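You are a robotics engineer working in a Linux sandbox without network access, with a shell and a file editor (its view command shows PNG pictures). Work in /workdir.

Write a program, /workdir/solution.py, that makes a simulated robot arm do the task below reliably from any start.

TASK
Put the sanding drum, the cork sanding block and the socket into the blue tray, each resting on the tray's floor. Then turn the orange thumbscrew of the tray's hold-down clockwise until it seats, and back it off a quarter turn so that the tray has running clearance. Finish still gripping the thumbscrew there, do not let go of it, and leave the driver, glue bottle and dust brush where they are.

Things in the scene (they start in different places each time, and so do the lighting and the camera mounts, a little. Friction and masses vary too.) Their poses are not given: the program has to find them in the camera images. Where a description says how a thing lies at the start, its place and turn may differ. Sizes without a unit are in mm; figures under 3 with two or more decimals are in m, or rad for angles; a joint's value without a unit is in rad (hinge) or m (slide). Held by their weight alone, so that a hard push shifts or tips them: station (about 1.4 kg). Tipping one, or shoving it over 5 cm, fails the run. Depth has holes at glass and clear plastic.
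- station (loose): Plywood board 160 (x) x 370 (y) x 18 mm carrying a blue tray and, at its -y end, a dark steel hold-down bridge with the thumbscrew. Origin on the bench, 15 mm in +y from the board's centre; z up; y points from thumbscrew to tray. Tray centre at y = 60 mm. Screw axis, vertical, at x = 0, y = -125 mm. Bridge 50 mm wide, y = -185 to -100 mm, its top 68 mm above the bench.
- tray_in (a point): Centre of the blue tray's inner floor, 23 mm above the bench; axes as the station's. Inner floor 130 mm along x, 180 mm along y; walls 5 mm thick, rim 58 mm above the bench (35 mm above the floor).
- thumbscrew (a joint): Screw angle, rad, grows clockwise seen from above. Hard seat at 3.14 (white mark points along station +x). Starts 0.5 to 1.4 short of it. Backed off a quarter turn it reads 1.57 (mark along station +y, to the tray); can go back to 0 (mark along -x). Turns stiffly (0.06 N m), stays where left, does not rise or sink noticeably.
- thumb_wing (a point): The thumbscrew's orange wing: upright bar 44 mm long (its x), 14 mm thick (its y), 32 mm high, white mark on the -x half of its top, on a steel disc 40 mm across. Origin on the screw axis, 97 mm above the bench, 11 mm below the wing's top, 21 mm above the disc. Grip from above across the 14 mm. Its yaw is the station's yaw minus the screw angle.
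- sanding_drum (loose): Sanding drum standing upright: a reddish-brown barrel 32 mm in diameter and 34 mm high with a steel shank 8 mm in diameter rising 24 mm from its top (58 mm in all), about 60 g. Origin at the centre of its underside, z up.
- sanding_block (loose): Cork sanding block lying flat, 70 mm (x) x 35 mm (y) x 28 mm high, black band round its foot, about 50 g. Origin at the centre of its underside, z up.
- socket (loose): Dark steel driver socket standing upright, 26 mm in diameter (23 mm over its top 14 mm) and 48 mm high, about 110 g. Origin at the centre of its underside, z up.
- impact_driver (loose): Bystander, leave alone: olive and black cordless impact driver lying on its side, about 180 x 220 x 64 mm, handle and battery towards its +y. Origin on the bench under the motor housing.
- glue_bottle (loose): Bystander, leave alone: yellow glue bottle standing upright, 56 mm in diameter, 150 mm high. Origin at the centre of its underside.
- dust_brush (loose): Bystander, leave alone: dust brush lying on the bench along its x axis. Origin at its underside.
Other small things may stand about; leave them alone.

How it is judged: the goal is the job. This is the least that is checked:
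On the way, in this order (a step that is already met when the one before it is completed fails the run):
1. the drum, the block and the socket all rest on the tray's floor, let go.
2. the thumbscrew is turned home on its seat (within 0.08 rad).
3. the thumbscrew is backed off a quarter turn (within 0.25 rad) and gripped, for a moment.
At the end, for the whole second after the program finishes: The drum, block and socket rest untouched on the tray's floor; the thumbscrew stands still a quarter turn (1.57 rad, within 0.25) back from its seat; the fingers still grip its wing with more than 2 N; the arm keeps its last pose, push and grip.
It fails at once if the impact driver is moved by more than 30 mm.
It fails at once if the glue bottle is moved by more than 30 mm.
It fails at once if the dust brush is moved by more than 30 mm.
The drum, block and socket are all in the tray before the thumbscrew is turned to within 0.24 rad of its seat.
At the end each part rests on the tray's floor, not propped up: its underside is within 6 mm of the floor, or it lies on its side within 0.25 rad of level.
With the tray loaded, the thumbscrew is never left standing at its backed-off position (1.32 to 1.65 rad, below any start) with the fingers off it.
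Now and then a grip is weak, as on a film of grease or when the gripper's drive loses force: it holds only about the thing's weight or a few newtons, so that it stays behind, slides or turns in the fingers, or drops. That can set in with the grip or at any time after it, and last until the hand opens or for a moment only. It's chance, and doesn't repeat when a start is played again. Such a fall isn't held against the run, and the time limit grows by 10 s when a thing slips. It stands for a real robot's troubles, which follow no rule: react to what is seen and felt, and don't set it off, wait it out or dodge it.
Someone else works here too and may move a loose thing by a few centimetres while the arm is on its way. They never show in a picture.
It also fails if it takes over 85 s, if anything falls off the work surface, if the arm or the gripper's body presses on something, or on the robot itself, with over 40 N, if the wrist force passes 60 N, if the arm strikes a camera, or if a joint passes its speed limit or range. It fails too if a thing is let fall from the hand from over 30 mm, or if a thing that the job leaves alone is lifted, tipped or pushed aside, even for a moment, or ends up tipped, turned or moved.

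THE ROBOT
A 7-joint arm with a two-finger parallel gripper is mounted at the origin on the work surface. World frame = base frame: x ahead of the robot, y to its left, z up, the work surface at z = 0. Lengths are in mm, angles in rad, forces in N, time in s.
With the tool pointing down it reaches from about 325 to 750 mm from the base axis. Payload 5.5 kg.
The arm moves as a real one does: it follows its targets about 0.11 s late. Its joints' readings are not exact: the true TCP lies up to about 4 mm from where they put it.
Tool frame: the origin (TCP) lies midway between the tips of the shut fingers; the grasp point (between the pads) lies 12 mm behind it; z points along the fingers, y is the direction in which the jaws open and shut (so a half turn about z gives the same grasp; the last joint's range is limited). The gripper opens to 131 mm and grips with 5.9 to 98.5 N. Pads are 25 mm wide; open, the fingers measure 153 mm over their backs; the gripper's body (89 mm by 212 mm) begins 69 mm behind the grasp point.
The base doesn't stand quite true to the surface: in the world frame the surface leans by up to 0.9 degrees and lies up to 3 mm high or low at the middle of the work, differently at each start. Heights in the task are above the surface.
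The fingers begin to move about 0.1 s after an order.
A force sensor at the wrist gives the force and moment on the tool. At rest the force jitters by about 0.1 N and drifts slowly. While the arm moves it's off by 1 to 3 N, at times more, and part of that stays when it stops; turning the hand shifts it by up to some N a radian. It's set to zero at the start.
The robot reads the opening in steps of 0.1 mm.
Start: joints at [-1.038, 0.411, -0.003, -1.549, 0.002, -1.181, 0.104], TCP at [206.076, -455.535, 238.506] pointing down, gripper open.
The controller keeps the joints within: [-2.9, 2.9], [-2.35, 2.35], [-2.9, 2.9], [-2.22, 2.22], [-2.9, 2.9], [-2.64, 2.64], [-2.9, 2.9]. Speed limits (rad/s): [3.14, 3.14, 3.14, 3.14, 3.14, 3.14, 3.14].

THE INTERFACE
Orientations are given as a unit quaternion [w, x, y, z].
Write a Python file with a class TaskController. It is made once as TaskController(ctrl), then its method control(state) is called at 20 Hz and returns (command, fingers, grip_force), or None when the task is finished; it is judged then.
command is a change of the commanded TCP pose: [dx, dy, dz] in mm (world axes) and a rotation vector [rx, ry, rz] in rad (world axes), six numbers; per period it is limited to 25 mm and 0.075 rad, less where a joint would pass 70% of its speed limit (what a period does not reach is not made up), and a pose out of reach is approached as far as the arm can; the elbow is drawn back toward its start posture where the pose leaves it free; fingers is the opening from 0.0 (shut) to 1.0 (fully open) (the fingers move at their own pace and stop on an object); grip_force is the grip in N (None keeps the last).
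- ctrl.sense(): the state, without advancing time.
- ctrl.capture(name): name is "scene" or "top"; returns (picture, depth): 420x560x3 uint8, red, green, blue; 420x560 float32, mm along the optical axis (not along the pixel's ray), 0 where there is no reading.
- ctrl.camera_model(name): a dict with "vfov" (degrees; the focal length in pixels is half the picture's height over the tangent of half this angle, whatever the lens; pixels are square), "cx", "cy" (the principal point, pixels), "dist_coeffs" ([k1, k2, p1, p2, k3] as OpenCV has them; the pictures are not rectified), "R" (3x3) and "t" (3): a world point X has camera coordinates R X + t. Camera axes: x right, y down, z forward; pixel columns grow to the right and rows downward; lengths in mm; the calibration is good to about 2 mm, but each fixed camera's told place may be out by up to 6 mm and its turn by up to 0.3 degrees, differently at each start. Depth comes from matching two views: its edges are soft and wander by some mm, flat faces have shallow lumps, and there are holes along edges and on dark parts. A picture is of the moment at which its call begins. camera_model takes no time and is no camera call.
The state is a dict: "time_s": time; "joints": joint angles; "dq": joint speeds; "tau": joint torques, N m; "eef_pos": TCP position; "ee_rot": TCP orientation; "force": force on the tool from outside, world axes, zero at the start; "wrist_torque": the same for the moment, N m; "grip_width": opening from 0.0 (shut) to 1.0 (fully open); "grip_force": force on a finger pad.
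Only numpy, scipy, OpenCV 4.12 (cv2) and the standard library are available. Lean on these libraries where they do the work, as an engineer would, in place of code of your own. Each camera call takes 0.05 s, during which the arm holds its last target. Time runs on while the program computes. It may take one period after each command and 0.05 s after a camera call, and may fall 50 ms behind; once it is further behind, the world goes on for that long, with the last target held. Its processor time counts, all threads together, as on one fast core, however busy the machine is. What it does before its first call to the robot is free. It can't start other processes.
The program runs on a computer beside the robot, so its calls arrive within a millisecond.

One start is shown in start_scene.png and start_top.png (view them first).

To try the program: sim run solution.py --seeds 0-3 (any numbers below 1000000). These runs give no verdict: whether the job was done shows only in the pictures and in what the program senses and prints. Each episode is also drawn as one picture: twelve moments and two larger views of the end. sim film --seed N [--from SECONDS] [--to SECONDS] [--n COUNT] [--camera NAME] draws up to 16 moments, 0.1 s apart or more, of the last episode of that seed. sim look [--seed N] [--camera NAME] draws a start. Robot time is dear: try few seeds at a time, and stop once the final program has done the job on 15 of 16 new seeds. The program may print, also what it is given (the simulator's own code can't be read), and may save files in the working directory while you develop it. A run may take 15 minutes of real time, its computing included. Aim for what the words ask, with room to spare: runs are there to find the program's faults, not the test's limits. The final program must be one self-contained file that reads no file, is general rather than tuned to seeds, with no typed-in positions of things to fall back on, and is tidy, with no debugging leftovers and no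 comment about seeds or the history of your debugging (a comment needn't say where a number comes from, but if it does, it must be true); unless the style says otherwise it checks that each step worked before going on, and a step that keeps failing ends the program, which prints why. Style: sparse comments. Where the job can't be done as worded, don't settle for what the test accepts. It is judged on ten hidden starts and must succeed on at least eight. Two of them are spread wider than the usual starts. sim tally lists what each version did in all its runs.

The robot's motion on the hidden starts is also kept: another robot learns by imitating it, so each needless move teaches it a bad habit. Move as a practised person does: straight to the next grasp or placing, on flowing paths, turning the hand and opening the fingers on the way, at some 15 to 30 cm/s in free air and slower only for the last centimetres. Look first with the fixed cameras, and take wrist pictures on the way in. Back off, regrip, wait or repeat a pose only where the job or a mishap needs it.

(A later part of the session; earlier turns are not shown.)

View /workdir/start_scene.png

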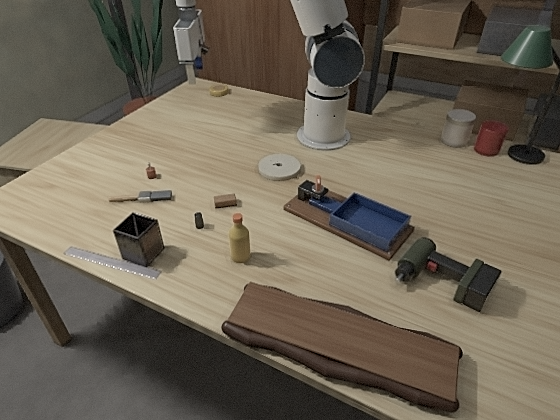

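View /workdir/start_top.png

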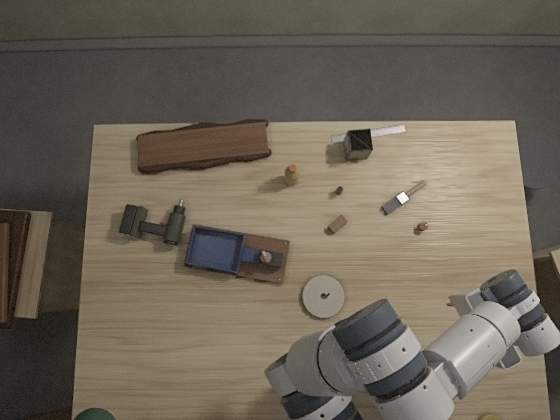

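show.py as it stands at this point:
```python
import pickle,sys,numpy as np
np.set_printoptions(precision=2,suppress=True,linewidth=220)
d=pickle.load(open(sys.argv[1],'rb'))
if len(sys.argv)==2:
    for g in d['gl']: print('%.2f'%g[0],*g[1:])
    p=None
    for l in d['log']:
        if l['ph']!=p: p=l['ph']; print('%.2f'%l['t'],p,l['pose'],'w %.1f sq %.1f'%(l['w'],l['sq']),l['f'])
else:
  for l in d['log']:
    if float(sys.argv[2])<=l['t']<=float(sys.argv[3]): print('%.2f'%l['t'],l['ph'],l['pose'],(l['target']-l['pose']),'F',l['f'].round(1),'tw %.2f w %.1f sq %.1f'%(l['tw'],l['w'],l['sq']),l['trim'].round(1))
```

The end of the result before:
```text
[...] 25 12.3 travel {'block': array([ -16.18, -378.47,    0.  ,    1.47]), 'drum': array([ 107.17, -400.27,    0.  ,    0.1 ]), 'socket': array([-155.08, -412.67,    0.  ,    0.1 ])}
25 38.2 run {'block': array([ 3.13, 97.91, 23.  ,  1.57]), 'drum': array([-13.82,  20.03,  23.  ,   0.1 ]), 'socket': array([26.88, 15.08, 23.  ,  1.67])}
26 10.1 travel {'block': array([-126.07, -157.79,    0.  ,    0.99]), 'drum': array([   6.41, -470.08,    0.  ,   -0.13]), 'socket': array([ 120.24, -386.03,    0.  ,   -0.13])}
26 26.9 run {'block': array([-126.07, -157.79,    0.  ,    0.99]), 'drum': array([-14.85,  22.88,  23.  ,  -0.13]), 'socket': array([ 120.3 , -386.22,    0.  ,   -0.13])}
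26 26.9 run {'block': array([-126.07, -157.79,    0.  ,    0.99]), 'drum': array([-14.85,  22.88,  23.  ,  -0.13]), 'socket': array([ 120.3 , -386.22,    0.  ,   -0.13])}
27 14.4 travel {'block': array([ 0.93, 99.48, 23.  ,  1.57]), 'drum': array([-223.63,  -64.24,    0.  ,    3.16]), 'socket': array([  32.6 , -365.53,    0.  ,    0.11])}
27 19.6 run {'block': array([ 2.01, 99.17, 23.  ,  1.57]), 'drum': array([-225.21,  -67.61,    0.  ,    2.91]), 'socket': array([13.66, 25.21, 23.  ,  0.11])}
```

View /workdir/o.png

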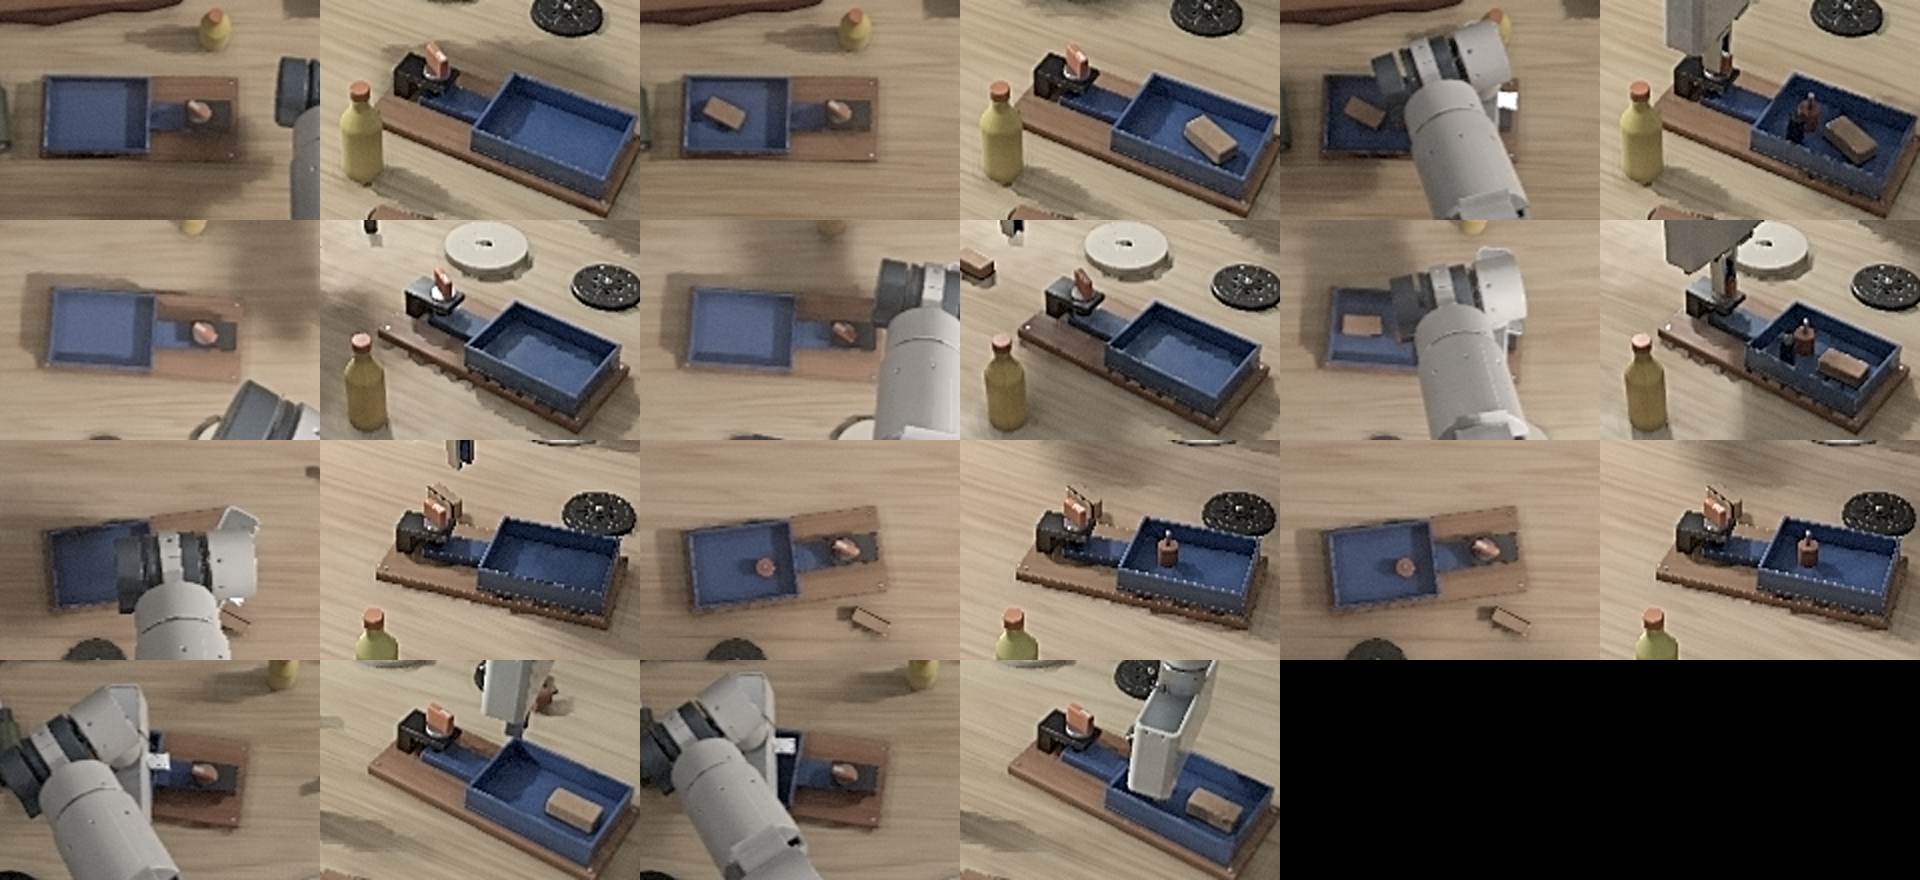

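```bash
cd /workdir; python3 show.py logs/seed24.pk 14.2 16.3 | cut -c1-150; echo; python3 show.py logs/seed25.pk 6.3 7.5| cut -c1-150; echo; python3 show.py logs/seed26.pk 3 4.3| cut -c1-150; python3 - <<'E'
import pickle,cv2,numpy as np
T=[]
for s in (26,27):
    d=pickle.load(open(f'/workdir/logs/seed{s}.pk','rb')); T.append(np.hstack([cv2.resize(x[2][0][90:370,60:500,::-1],None,fx=2,fy=2,interpolation=cv2.INTER_CUBIC) for x in d['shots'][-2:]]))
cv2.imwrite('/workdir/o.png',np.vstack(T))
E
sim film --seed 26 --from 20.4 --to 23.4
```

View /workdir/o.png

```text
14.21 close/wait [ 370.59 -240.69    9.63    1.05] [ 1.02 -0.19  1.44 -0.  ] F [ 0.4  0.8 -1.4] tw 0.02 w 64.0 sq 0.0 [-1.2 -0.  -2.3]
14.26 close [ 370.76 -240.6     9.02    1.05] [ 0.85 -0.28  2.05 -0.  ] F [ 0.1  0.7 -0.8] tw 0.02 w 58.8 sq 0.0 [-1.2 -0.  -2.3]
14.31 close [ 371.2  -240.55    9.06    1.05] [ 0.41 -0.33  2.01 -0.  ] F [ 0.8  0.9 -0.1] tw 0.02 w 49.5 sq 0.0 [-1.2 -0.  -2.3]
14.36 close [ 371.25 -240.44    9.04    1.05] [ 0.36 -0.44  2.03 -0.  ] F [ 0.5  0.5 -0.3] tw 0.02 w 38.6 sq 0.0 [-1.2 -0.  -2.3]
14.41 close [ 371.22 -240.25    8.95    1.05] [ 0.4  -0.63  2.12 -0.  ] F [ 0.3  0.1 -0.6] tw 0.02 w 31.5 sq 18.0 [-1.2 -0.  -2.3]
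14.46 travel [ 371.32 -240.04    8.95    1.05] [ 0.3  -0.83  3.47 -0.  ] F [0.3 0.4 0.1] tw 0.01 w 31.5 sq 18.0 [-1.2 -0.  -2.3]
14.51 travel [ 371.34 -239.95    8.93    1.05] [ 0.3  -0.87  7.08 -0.  ] F [0.1 0.3 2.1] tw 0.01 w 31.5 sq 18.0 [-1.2 -0.  -2.3]
14.56 travel [ 371.34 -239.98    8.94    1.05] [ 0.37 -0.69 12.93 -0.  ] F [1.3 0.9 0.9] tw 0.03 w 31.5 sq 18.0 [-1.2 -0.  -2.3]
14.61 travel [ 370.22 -239.84    9.05    1.05] [ 1.77 -0.2  20.89  0.  ] F [ 1.6 -0.  -1.6] tw 0.02 w 31.7 sq 9.3 [-1.2 -0.  -2.3]
14.66 travel [ 366.51 -238.53   10.33    1.05] [ 6.41  0.59 27.94  0.  ] F [-1.1  0.9 -3.5] tw 0.02 w 31.8 sq 6.8 [-1.1 -0.1 -2.2]
14.71 travel [ 364.66 -237.84   15.39    1.05] [10.03  3.87 28.78  0.  ] F [-1.1  0.9 -2.5] tw 0.02 w 31.8 sq 6.5 [-1.  -0.1 -2.2]
14.76 travel [ 366.16 -238.02   23.59    1.05] [11.43 10.55 25.    0.  ] F [-0.6 -0.3 -1.2] tw 0.02 w 31.7 sq 6.5 [-0.9 -0.1 -2.1]
14.81 travel [ 368.64 -237.13   32.06    1.05] [13.02 18.82 20.02  0.  ] F [ 0.3 -0.8  0.4] tw 0.02 w 31.3 sq 6.4 [-0.9 -0.1 -2.1]
14.86 put_back/wait [ 371.24 -234.     39.08    1.05] [10.42 15.69 13.    0.  ] F [-0.3 -1.3  0.7] tw 0.01 w 14.4 sq 0.0 [-0.9 -0.1 -2.1]
14.91 put_back/wait [ 374.78 -228.07   44.48    1.05] [6.89 9.77 7.6  0.  ] F [-0.1 -0.3  0.8] tw 0.01 w 7.3 sq 17.9 [-0.9 -0.1 -2.1]
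14.96 put_back/wait [ 379.04 -220.61   47.76    1.06] [ 2.62  2.3   4.32 -0.  ] F [ 0.9  2.8 -0.6] tw 0.02 w 7.3 sq 17.9 [-0.9 -0.1 -2. ]
15.01 put_back/wait [ 381.39 -217.1    48.96    1.06] [ 0.27 -1.2   3.12 -0.01] F [ 1.6  2.8 -0. ] tw 0.01 w 7.3 sq 17.9 [-0.9 -0.2 -2. ]
15.06 put_back/wait [ 380.91 -216.93   49.08    1.06] [ 0.76 -1.37  3.   -0.  ] F [-0.2  0.4 -0.3] tw 0.02 w 9.8 sq 0.0 [-0.9 -0.2 -2. ]
15.11 put_back/wait [ 380.35 -217.61   49.28    1.06] [ 1.32 -0.69  2.79 -0.  ] F [ 0.6  0.1 -0.4] tw 0.02 w 10.7 sq 0.1 [-0.8 -0.2 -2. ]
15.16 put_back/move_to/travel [ 380.13 -218.17   49.63    1.05] [ 1.   -1.28  2.92 -0.  ] F [-0.  -0.2  0.3] tw 0.02 w 11.1 sq 0.0 [-0.8 -0.2 -1.9]
15.21 put_back/move_to/travel [ 380.2  -218.3    49.69    1.05] [-0.53 -4.2   4.09  0.  ] F [0.1 0.1 0.1] tw 0.01 w 11.3 sq 0.0 [-0.8 -0.2 -1.9]
15.26 put_back/move_to/travel [ 380.19 -218.37   49.86    1.05] [-2.71 -8.72  5.63  0.  ] F [0.2 0.1 0.1] tw 0.02 w 11.3 sq 0.0 [-0.8 -0.2 -1.9]
15.31 put_back/move_to/travel [ 380.12 -218.69   50.12    1.05] [ -4.91 -13.18   6.85  -0.  ] F [ 0.8  0.8 -0.6] tw 0.01 w 7.1 sq 18.4 [-0.8 -0.2 -1.9
15.36 put_back/move_to/travel [ 378.7  -220.7    50.73    1.06] [ -5.5  -15.39   7.32  -0.  ] F [ 0.4  1.2 -1. ] tw 0.02 w 6.9 sq 18.0 [-0.8 -0.2 -1.9
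15.41 put_back/move_to/travel [ 376.47 -225.21   52.31    1.05] [ -4.59 -13.66   6.37  -0.  ] F [ 0.1  0.2 -0.9] tw 0.02 w 6.9 sq 18.0 [-0.8 -0.2 -1.8
15.46 put_back/move_to/travel [ 374.44 -230.37   54.02    1.05] [-3.13 -9.67  4.93  0.  ] F [-0.1  0.2 -0.6] tw 0.02 w 6.9 sq 18.0 [-0.8 -0.2 -1.8]
15.51 put_back/wait [ 372.57 -235.01   55.42    1.05] [-1.25 -5.03  3.53  0.  ] F [-0.2 -0.5 -0.1] tw 0.01 w 6.9 sq 18.0 [-0.8 -0.2 -1.8]
15.56 put_back/wait [ 371.07 -238.49   56.38    1.05] [ 0.24 -1.55  2.57  0.01] F [-0.3 -1.2  0.2] tw 0.01 w 6.9 sq 18.0 [-0.7 -0.2 -1.8]
15.61 put_back/wait [ 370.15 -240.17   56.82    1.05] [1.17 0.13 2.13 0.01] F [-0.3 -0.7 -0.2] tw 0.02 w 6.9 sq 18.0 [-0.7 -0.2 -1.8]
15.66 put_back/wait [ 370.   -240.4    56.92    1.05] [1.32 0.36 2.02 0.01] F [-0.2 -0.3 -0.4] tw 0.01 w 6.9 sq 18.0 [-0.7 -0.2 -1.8]
15.71 put_back/lower [ 370.26 -240.01   56.9     1.05] [ 1.06 -0.03  0.3   0.  ] F [ 0.1  0.7 -0.5] tw 0.02 w 6.9 sq 18.0 [-0.7 -0.2 -1.7]
15.76 put_back/lower [ 370.31 -240.22   56.99    1.05] [ 1.    0.18 -1.55  0.  ] F [ 0.  -0.  -0.1] tw 0.02 w 6.9 sq 18.0 [-0.7 -0.2 -1.7]
15.81 put_back/lower [ 370.2  -240.4    57.02    1.05] [ 1.12  0.36 -3.32  0.  ] F [-0.3 -0.3 -0.1] tw 0.02 w 6.9 sq 18.0 [-0.7 -0.2 -1.7]
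15.86 put_back/lower [ 370.47 -240.23   56.94    1.05] [ 0.85  0.19 -4.99  0.  ] F [-0.6  0.4 -0.2] tw 0.01 w 6.9 sq 18.0 [-0.7 -0.2 -1.7]
15.91 put_back/lower [ 371.83 -241.21   56.71    1.05] [-0.51  1.18 -6.51  0.  ] F [-0.2 -0.5  0.7] tw 0.02 w 6.9 sq 18.0 [-0.7 -0.2 -1.7]
15.96 put_back/lower [ 372.82 -242.12   55.39    1.05] [-1.5   2.08 -6.94  0.  ] F [ 0.2 -0.8  0.4] tw 0.01 w 6.9 sq 18.0 [-0.7 -0.2 -1.7]
16.01 put_back/lower [ 372.75 -242.13   53.2     1.05] [-1.43  2.09 -6.51  0.  ] F [-0.5  0.2 -0.3] tw 0.02 w 6.9 sq 18.0 [-0.7 -0.2 -1.7]
16.06 put_back/lower [ 372.96 -242.55   51.07    1.05] [-1.64  2.51 -6.12  0.  ] F [-0.1 -0.1  0.1] tw 0.01 w 6.9 sq 18.0 [-0.7 -0.2 -1.7]
16.11 release [ 373.88 -243.52   49.47    1.05] [-2.56  3.48  1.   -0.  ] F [ 1.7  2.  25.9] tw 0.00 w 6.9 sq 18.0 [-0.7 -0.2 -1.7]
16.16 release [ 373.79 -243.69   48.85    1.05] [-2.47  3.79  2.12 -0.  ] F [-0.6  5.6 39.4] tw 0.01 w 6.9 sq 18.1 [-0.7 -0.2 -1.7]
16.21 release [ 373.69 -243.84   48.38    1.05] [-2.37  4.06  3.09 -0.  ] F [ 0.4  4.9 34.9] tw 0.02 w 7.1 sq 18.0 [-0.7 -0.2 -1.7]
16.26 release [ 371.8  -242.94   47.41    1.05] [-0.48  3.16  4.06 -0.  ] F [-1.2  0.4  0.2] tw 0.03 w 12.1 sq 0.0 [-0.7 -0.2 -1.7]

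6.31 travel [ 451.08 -353.86   17.7    -1.76] [-0.56  1.02 -7.7  -0.  ] F [ 0.1  0.  -0.6] tw -0.00 w 67.0 sq 0.0 [-0.2 -0.3 -0.4]
6.36 close/wait [ 450.49 -353.28   13.25   -1.76] [ 0.03  0.44 -3.25 -0.  ] F [ 0.5  0.1 -1.3] tw 0.00 w 67.0 sq 0.0 [-0.2 -0.3 -0.4]
6.41 close/wait [ 450.08 -352.78   10.48   -1.76] [ 0.44 -0.06 -0.48 -0.  ] F [-0.1  0.  -1. ] tw -0.00 w 67.0 sq 0.0 [-0.2 -0.3 -0.4]
6.46 close/wait [ 450.22 -352.56    9.55   -1.76] [ 0.3  -0.28  0.45 -0.  ] F [-0.1 -0.1 -0.3] tw -0.00 w 67.0 sq 0.0 [-0.2 -0.3 -0.4]
6.51 close [ 450.75 -352.83    9.79   -1.76] [-0.24 -0.01  0.21 -0.  ] F [ 0.2 -0.2  0.4] tw 0.00 w 62.0 sq 0.0 [-0.2 -0.3 -0.4]
6.56 close [ 451.04 -353.18    9.93   -1.76] [-0.53  0.33  0.07 -0.  ] F [ 0.2 -0.4  0.5] tw 0.00 w 52.5 sq 0.0 [-0.2 -0.3 -0.4]
6.61 close [ 450.86 -353.03    9.64   -1.76] [-0.34  0.18  0.36 -0.  ] F [-0.1 -0.6  0.1] tw 0.00 w 41.6 sq 0.0 [-0.2 -0.3 -0.4]
6.66 close [ 450.74 -352.73    9.55   -1.76] [-0.22 -0.11  0.45 -0.  ] F [-0.2 -0.5 -0.4] tw 0.00 w 34.9 sq 17.8 [-0.2 -0.3 -0.4]
6.71 travel [ 450.82 -352.62    9.54   -1.76] [-0.31 -0.2   1.81 -0.  ] F [-0.2 -0.6  2.1] tw -0.01 w 34.9 sq 17.8 [-0.2 -0.3 -0.4]
6.76 travel [ 450.81 -352.65    9.55   -1.76] [-0.28 -0.13  5.4  -0.  ] F [-0.2 -0.4  2.5] tw -0.02 w 34.9 sq 17.8 [-0.2 -0.3 -0.4]
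6.81 travel [ 450.83 -352.62    9.53   -1.76] [-0.28  0.01 11.27 -0.  ] F [-0.6 -0.7  2.6] tw -0.01 w 34.9 sq 17.8 [-0.2 -0.3 -0.4]
6.86 travel [ 450.81 -352.38    9.48   -1.76] [-0.16  0.42 19.38 -0.  ] F [ 1.1 -0.8 -0.8] tw 0.00 w 34.9 sq 7.5 [-0.2 -0.3 -0.3]
6.91 travel [ 449.04 -350.91   10.89   -1.76] [ 1.96  1.22 26.66 -0.  ] F [-0.5  0.4 -2.9] tw -0.00 w 34.9 sq 3.7 [-0.2 -0.3 -0.3]
6.96 travel [ 447.5  -349.99   16.06   -1.76] [ 4.18  4.68 27.86  0.  ] F [-0.   0.2 -1.7] tw -0.00 w 34.9 sq 3.4 [-0.1 -0.3 -0.3]
7.01 travel [ 447.01 -349.92   24.26   -1.76] [ 5.8  11.8  24.72  0.  ] F [-0.1  0.2 -0.2] tw 0.00 w 34.8 sq 3.4 [-0.1 -0.3 -0.3]
7.06 put_back/wait [ 447.25 -350.31   33.73   -1.77] [ 5.55 12.19 15.25  0.01] F [-1.5 -1.3 -0. ] tw -0.01 w 20.9 sq 0.0 [-0.1 -0.3 -0.3]
7.11 put_back/wait [ 450.07 -349.08   42.84   -1.77] [ 2.73 10.96  6.15  0.01] F [-0.9 -2.1  0.9] tw -0.00 w 7.3 sq 0.0 [-0.1 -0.3 -0.3]
7.16 put_back/wait [ 455.01 -344.39   49.41   -1.76] [-2.21  6.28 -0.42 -0.  ] F [1.8 1.  2.3] tw -0.01 w 2.6 sq 0.0 [-0.1 -0.3 -0.3]
7.21 put_back/wait [ 457.75 -339.95   51.5    -1.76] [-4.95  1.83 -2.51 -0.01] F [3.1 2.2 1.9] tw -0.00 w 1.0 sq 0.0 [-0.1 -0.2 -0.3]
7.26 put_back/wait [ 456.03 -338.64   50.72   -1.76] [-3.23  0.52 -1.74 -0.  ] F [0.  0.4 0.1] tw -0.00 w 0.4 sq 0.0 [-0.2 -0.2 -0.3]
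7.31 put_back/wait [ 453.99 -338.52   49.84   -1.76] [-1.19  0.4  -0.85 -0.  ] F [-0.8  0.1 -1. ] tw -0.01 w 0.4 sq 0.0 [-0.2 -0.2 -0.3]
7.36 release [ 454.12 -338.28   50.13   -1.76] [-1.32  0.16 -1.15 -0.  ] F [-0.3 -0.2  0.2] tw -0.00 w 0.4 sq 0.0 [-0.2 -0.2 -0.3]
7.41 release [ 454.86 -337.78   50.17   -1.76] [-2.06 -0.34 -1.19 -0.  ] F [0.9 0.2 0.1] tw 0.00 w 0.4 sq 0.0 [-0.2 -0.2 -0.3]
7.46 release [ 454.15 -337.84   49.84   -1.76] [-1.35 -0.28 -0.86 -0.  ] F [-0.7  0.7 -0.3] tw -0.01 w 0.4 sq 0.0 [-0.2 -0.2 -0.4]

3.00 travel [ 378.33 -258.16   32.06    1.08] [  0.01  -1.44 -16.57   0.  ] F [-0.4 -0.3 -0.2] tw -0.00 w 67.0 sq 0.0 [ 0.4 -0.2  0.2]
3.05 travel [ 377.69 -258.36   26.38    1.08] [  0.65  -1.25 -14.44   0.  ] F [-0.6 -0.7  0.1] tw -0.01 w 67.0 sq 0.0 [ 0.4 -0.2  0.2]
3.10 travel [ 377.15 -258.42   20.85    1.08] [  1.19  -1.18 -10.68  -0.  ] F [0.  0.1 0. ] tw 0.00 w 67.0 sq 0.0 [ 0.4 -0.2  0.3]
3.15 close/wait [ 376.84 -258.56   15.87    1.08] [ 1.51 -1.05 -5.7  -0.  ] F [-0.7  0.1 -0.9] tw -0.01 w 67.0 sq 0.0 [ 0.5 -0.2  0.3]
3.20 close/wait [ 376.93 -259.12   12.3     1.08] [ 1.41 -0.49 -2.13 -0.  ] F [-0.1 -0.2 -1. ] tw -0.00 w 67.0 sq 0.0 [ 0.5 -0.2  0.3]
3.25 close/wait [ 377.17 -259.3    10.39    1.08] [ 1.18 -0.31 -0.22 -0.  ] F [-0.  -0.1 -0.3] tw -0.01 w 67.0 sq 0.0 [ 0.5 -0.2  0.3]
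3.30 close [ 377.56 -259.28    9.95    1.08] [ 0.79 -0.32  0.22 -0.  ] F [ 0.2 -0.1 -0.4] tw -0.01 w 62.0 sq 0.0 [ 0.5 -0.2  0.3]
3.35 close [ 378.27 -259.59   10.3     1.08] [ 0.07 -0.02 -0.13 -0.  ] F [ 0.1 -0.2  0.6] tw 0.00 w 52.5 sq 0.0 [ 0.5 -0.2  0.3]
3.40 close [ 378.81 -259.9    10.73    1.08] [-0.47  0.29 -0.56 -0.  ] F [ 0.5 -0.1  0.3] tw -0.02 w 41.6 sq 0.0 [ 0.5 -0.2  0.3]
3.45 close [ 379.12 -260.12   10.99    1.08] [-0.77  0.52 -0.82 -0.  ] F [ 0.4 -0.6 -0.1] tw -0.01 w 34.8 sq 18.0 [ 0.5 -0.2  0.3]
3.50 travel [ 379.24 -260.16   11.01    1.08] [-0.89  0.57  0.51 -0.  ] F [-0.1 -0.4 -0.2] tw -0.01 w 34.8 sq 18.0 [ 0.5 -0.2  0.3]
3.55 travel [ 379.28 -260.12   10.93    1.08] [-0.92  0.57  4.19 -0.  ] F [ 0.1 -0.2 -0.2] tw -0.01 w 34.8 sq 18.0 [ 0.4 -0.2  0.3]
3.60 travel [ 379.5  -260.1    11.05    1.08] [-1.11  0.71  9.92 -0.  ] F [-0.1 -0.1 -1. ] tw 0.00 w 34.8 sq 18.0 [ 0.4 -0.2  0.3]
3.65 travel [ 379.4  -259.84   11.81    1.08] [-0.87  1.08 17.23  0.  ] F [ 0.8 -0.6 -0.2] tw -0.00 w 34.9 sq 5.6 [ 0.4 -0.2  0.2]
3.70 travel [ 377.47 -258.44   13.1     1.08] [ 1.54  1.89 24.96  0.  ] F [ 0.1  0.4 -2.5] tw -0.01 w 34.9 sq 4.2 [ 0.4 -0.2  0.3]
3.75 travel [ 375.63 -257.34   17.66    1.08] [ 4.32  5.15 27.22  0.  ] F [-1.   0.1 -2.9] tw -0.01 w 34.9 sq 4.1 [ 0.5 -0.2  0.3]
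3.80 travel [ 376.15 -257.09   25.62    1.08] [ 5.38 12.14 24.96  0.  ] F [ 0.1 -0.6  0.2] tw -0.00 w 34.8 sq 4.1 [ 0.5 -0.2  0.3]
3.85 put_back/wait [ 377.64 -255.87   34.34    1.08] [ 3.89 10.92 16.24  0.01] F [-0.5 -1.1  1.3] tw 0.00 w 20.2 sq 0.0 [ 0.5 -0.2  0.3]
3.90 put_back/wait [ 379.46 -252.44   42.16    1.08] [2.08 7.49 8.42 0.  ] F [-0.8 -1.   1.9] tw -0.02 w 7.1 sq 0.0 [ 0.5 -0.3  0.3]
3.95 put_back/wait [ 382.   -247.61   47.89    1.08] [-0.47  2.66  2.69 -0.  ] F [0.9 1.2 2.4] tw 0.00 w 2.4 sq 0.0 [ 0.5 -0.3  0.3]
4.00 put_back/wait [ 383.96 -245.14   50.4     1.08] [-2.43  0.19  0.17 -0.  ] F [2.1 1.1 1.4] tw -0.01 w 0.8 sq 0.0 [ 0.5 -0.2  0.3]
4.05 put_back/wait [ 383.17 -244.58   50.59    1.08] [-1.64 -0.37 -0.01 -0.  ] F [ 0.4  0.3 -0.1] tw -0.01 w 0.4 sq 0.0 [ 0.4 -0.3  0.3]
4.10 put_back/wait [ 382.21 -244.71   50.81    1.08] [-0.68 -0.24 -0.24 -0.  ] F [-0.6  0.1 -0.6] tw -0.01 w 0.4 sq 0.0 [ 0.4 -0.3  0.3]
4.15 release [ 382.33 -245.44   51.66    1.08] [-0.8   0.49 -1.09  0.  ] F [ 0.1 -0.8  0.4] tw -0.00 w 0.4 sq 0.0 [ 0.4 -0.2  0.3]
4.20 release [ 382.55 -245.89   52.03    1.08] [-1.01  0.94 -1.46  0.  ] F [-0.  -0.2 -0.2] tw 0.00 w 0.4 sq 0.0 [ 0.4 -0.2  0.3]
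4.25 release [ 382.63 -246.08   52.43    1.08] [-1.1   1.13 -1.85  0.  ] F [ 0.  -0.3  0. ] tw -0.01 w 0.4 sq 0.0 [ 0.4 -0.2  0.3]
4.30 release [ 382.82 -246.08   52.46    1.08] [-1.29  1.13 -1.88  0.  ] F [ 0.4 -0.3  0.3] tw 0.00 w 5.6 sq 0.0 [ 0.4 -0.2  0.2]
picture: /workdir/pics/part_1_26.png
```

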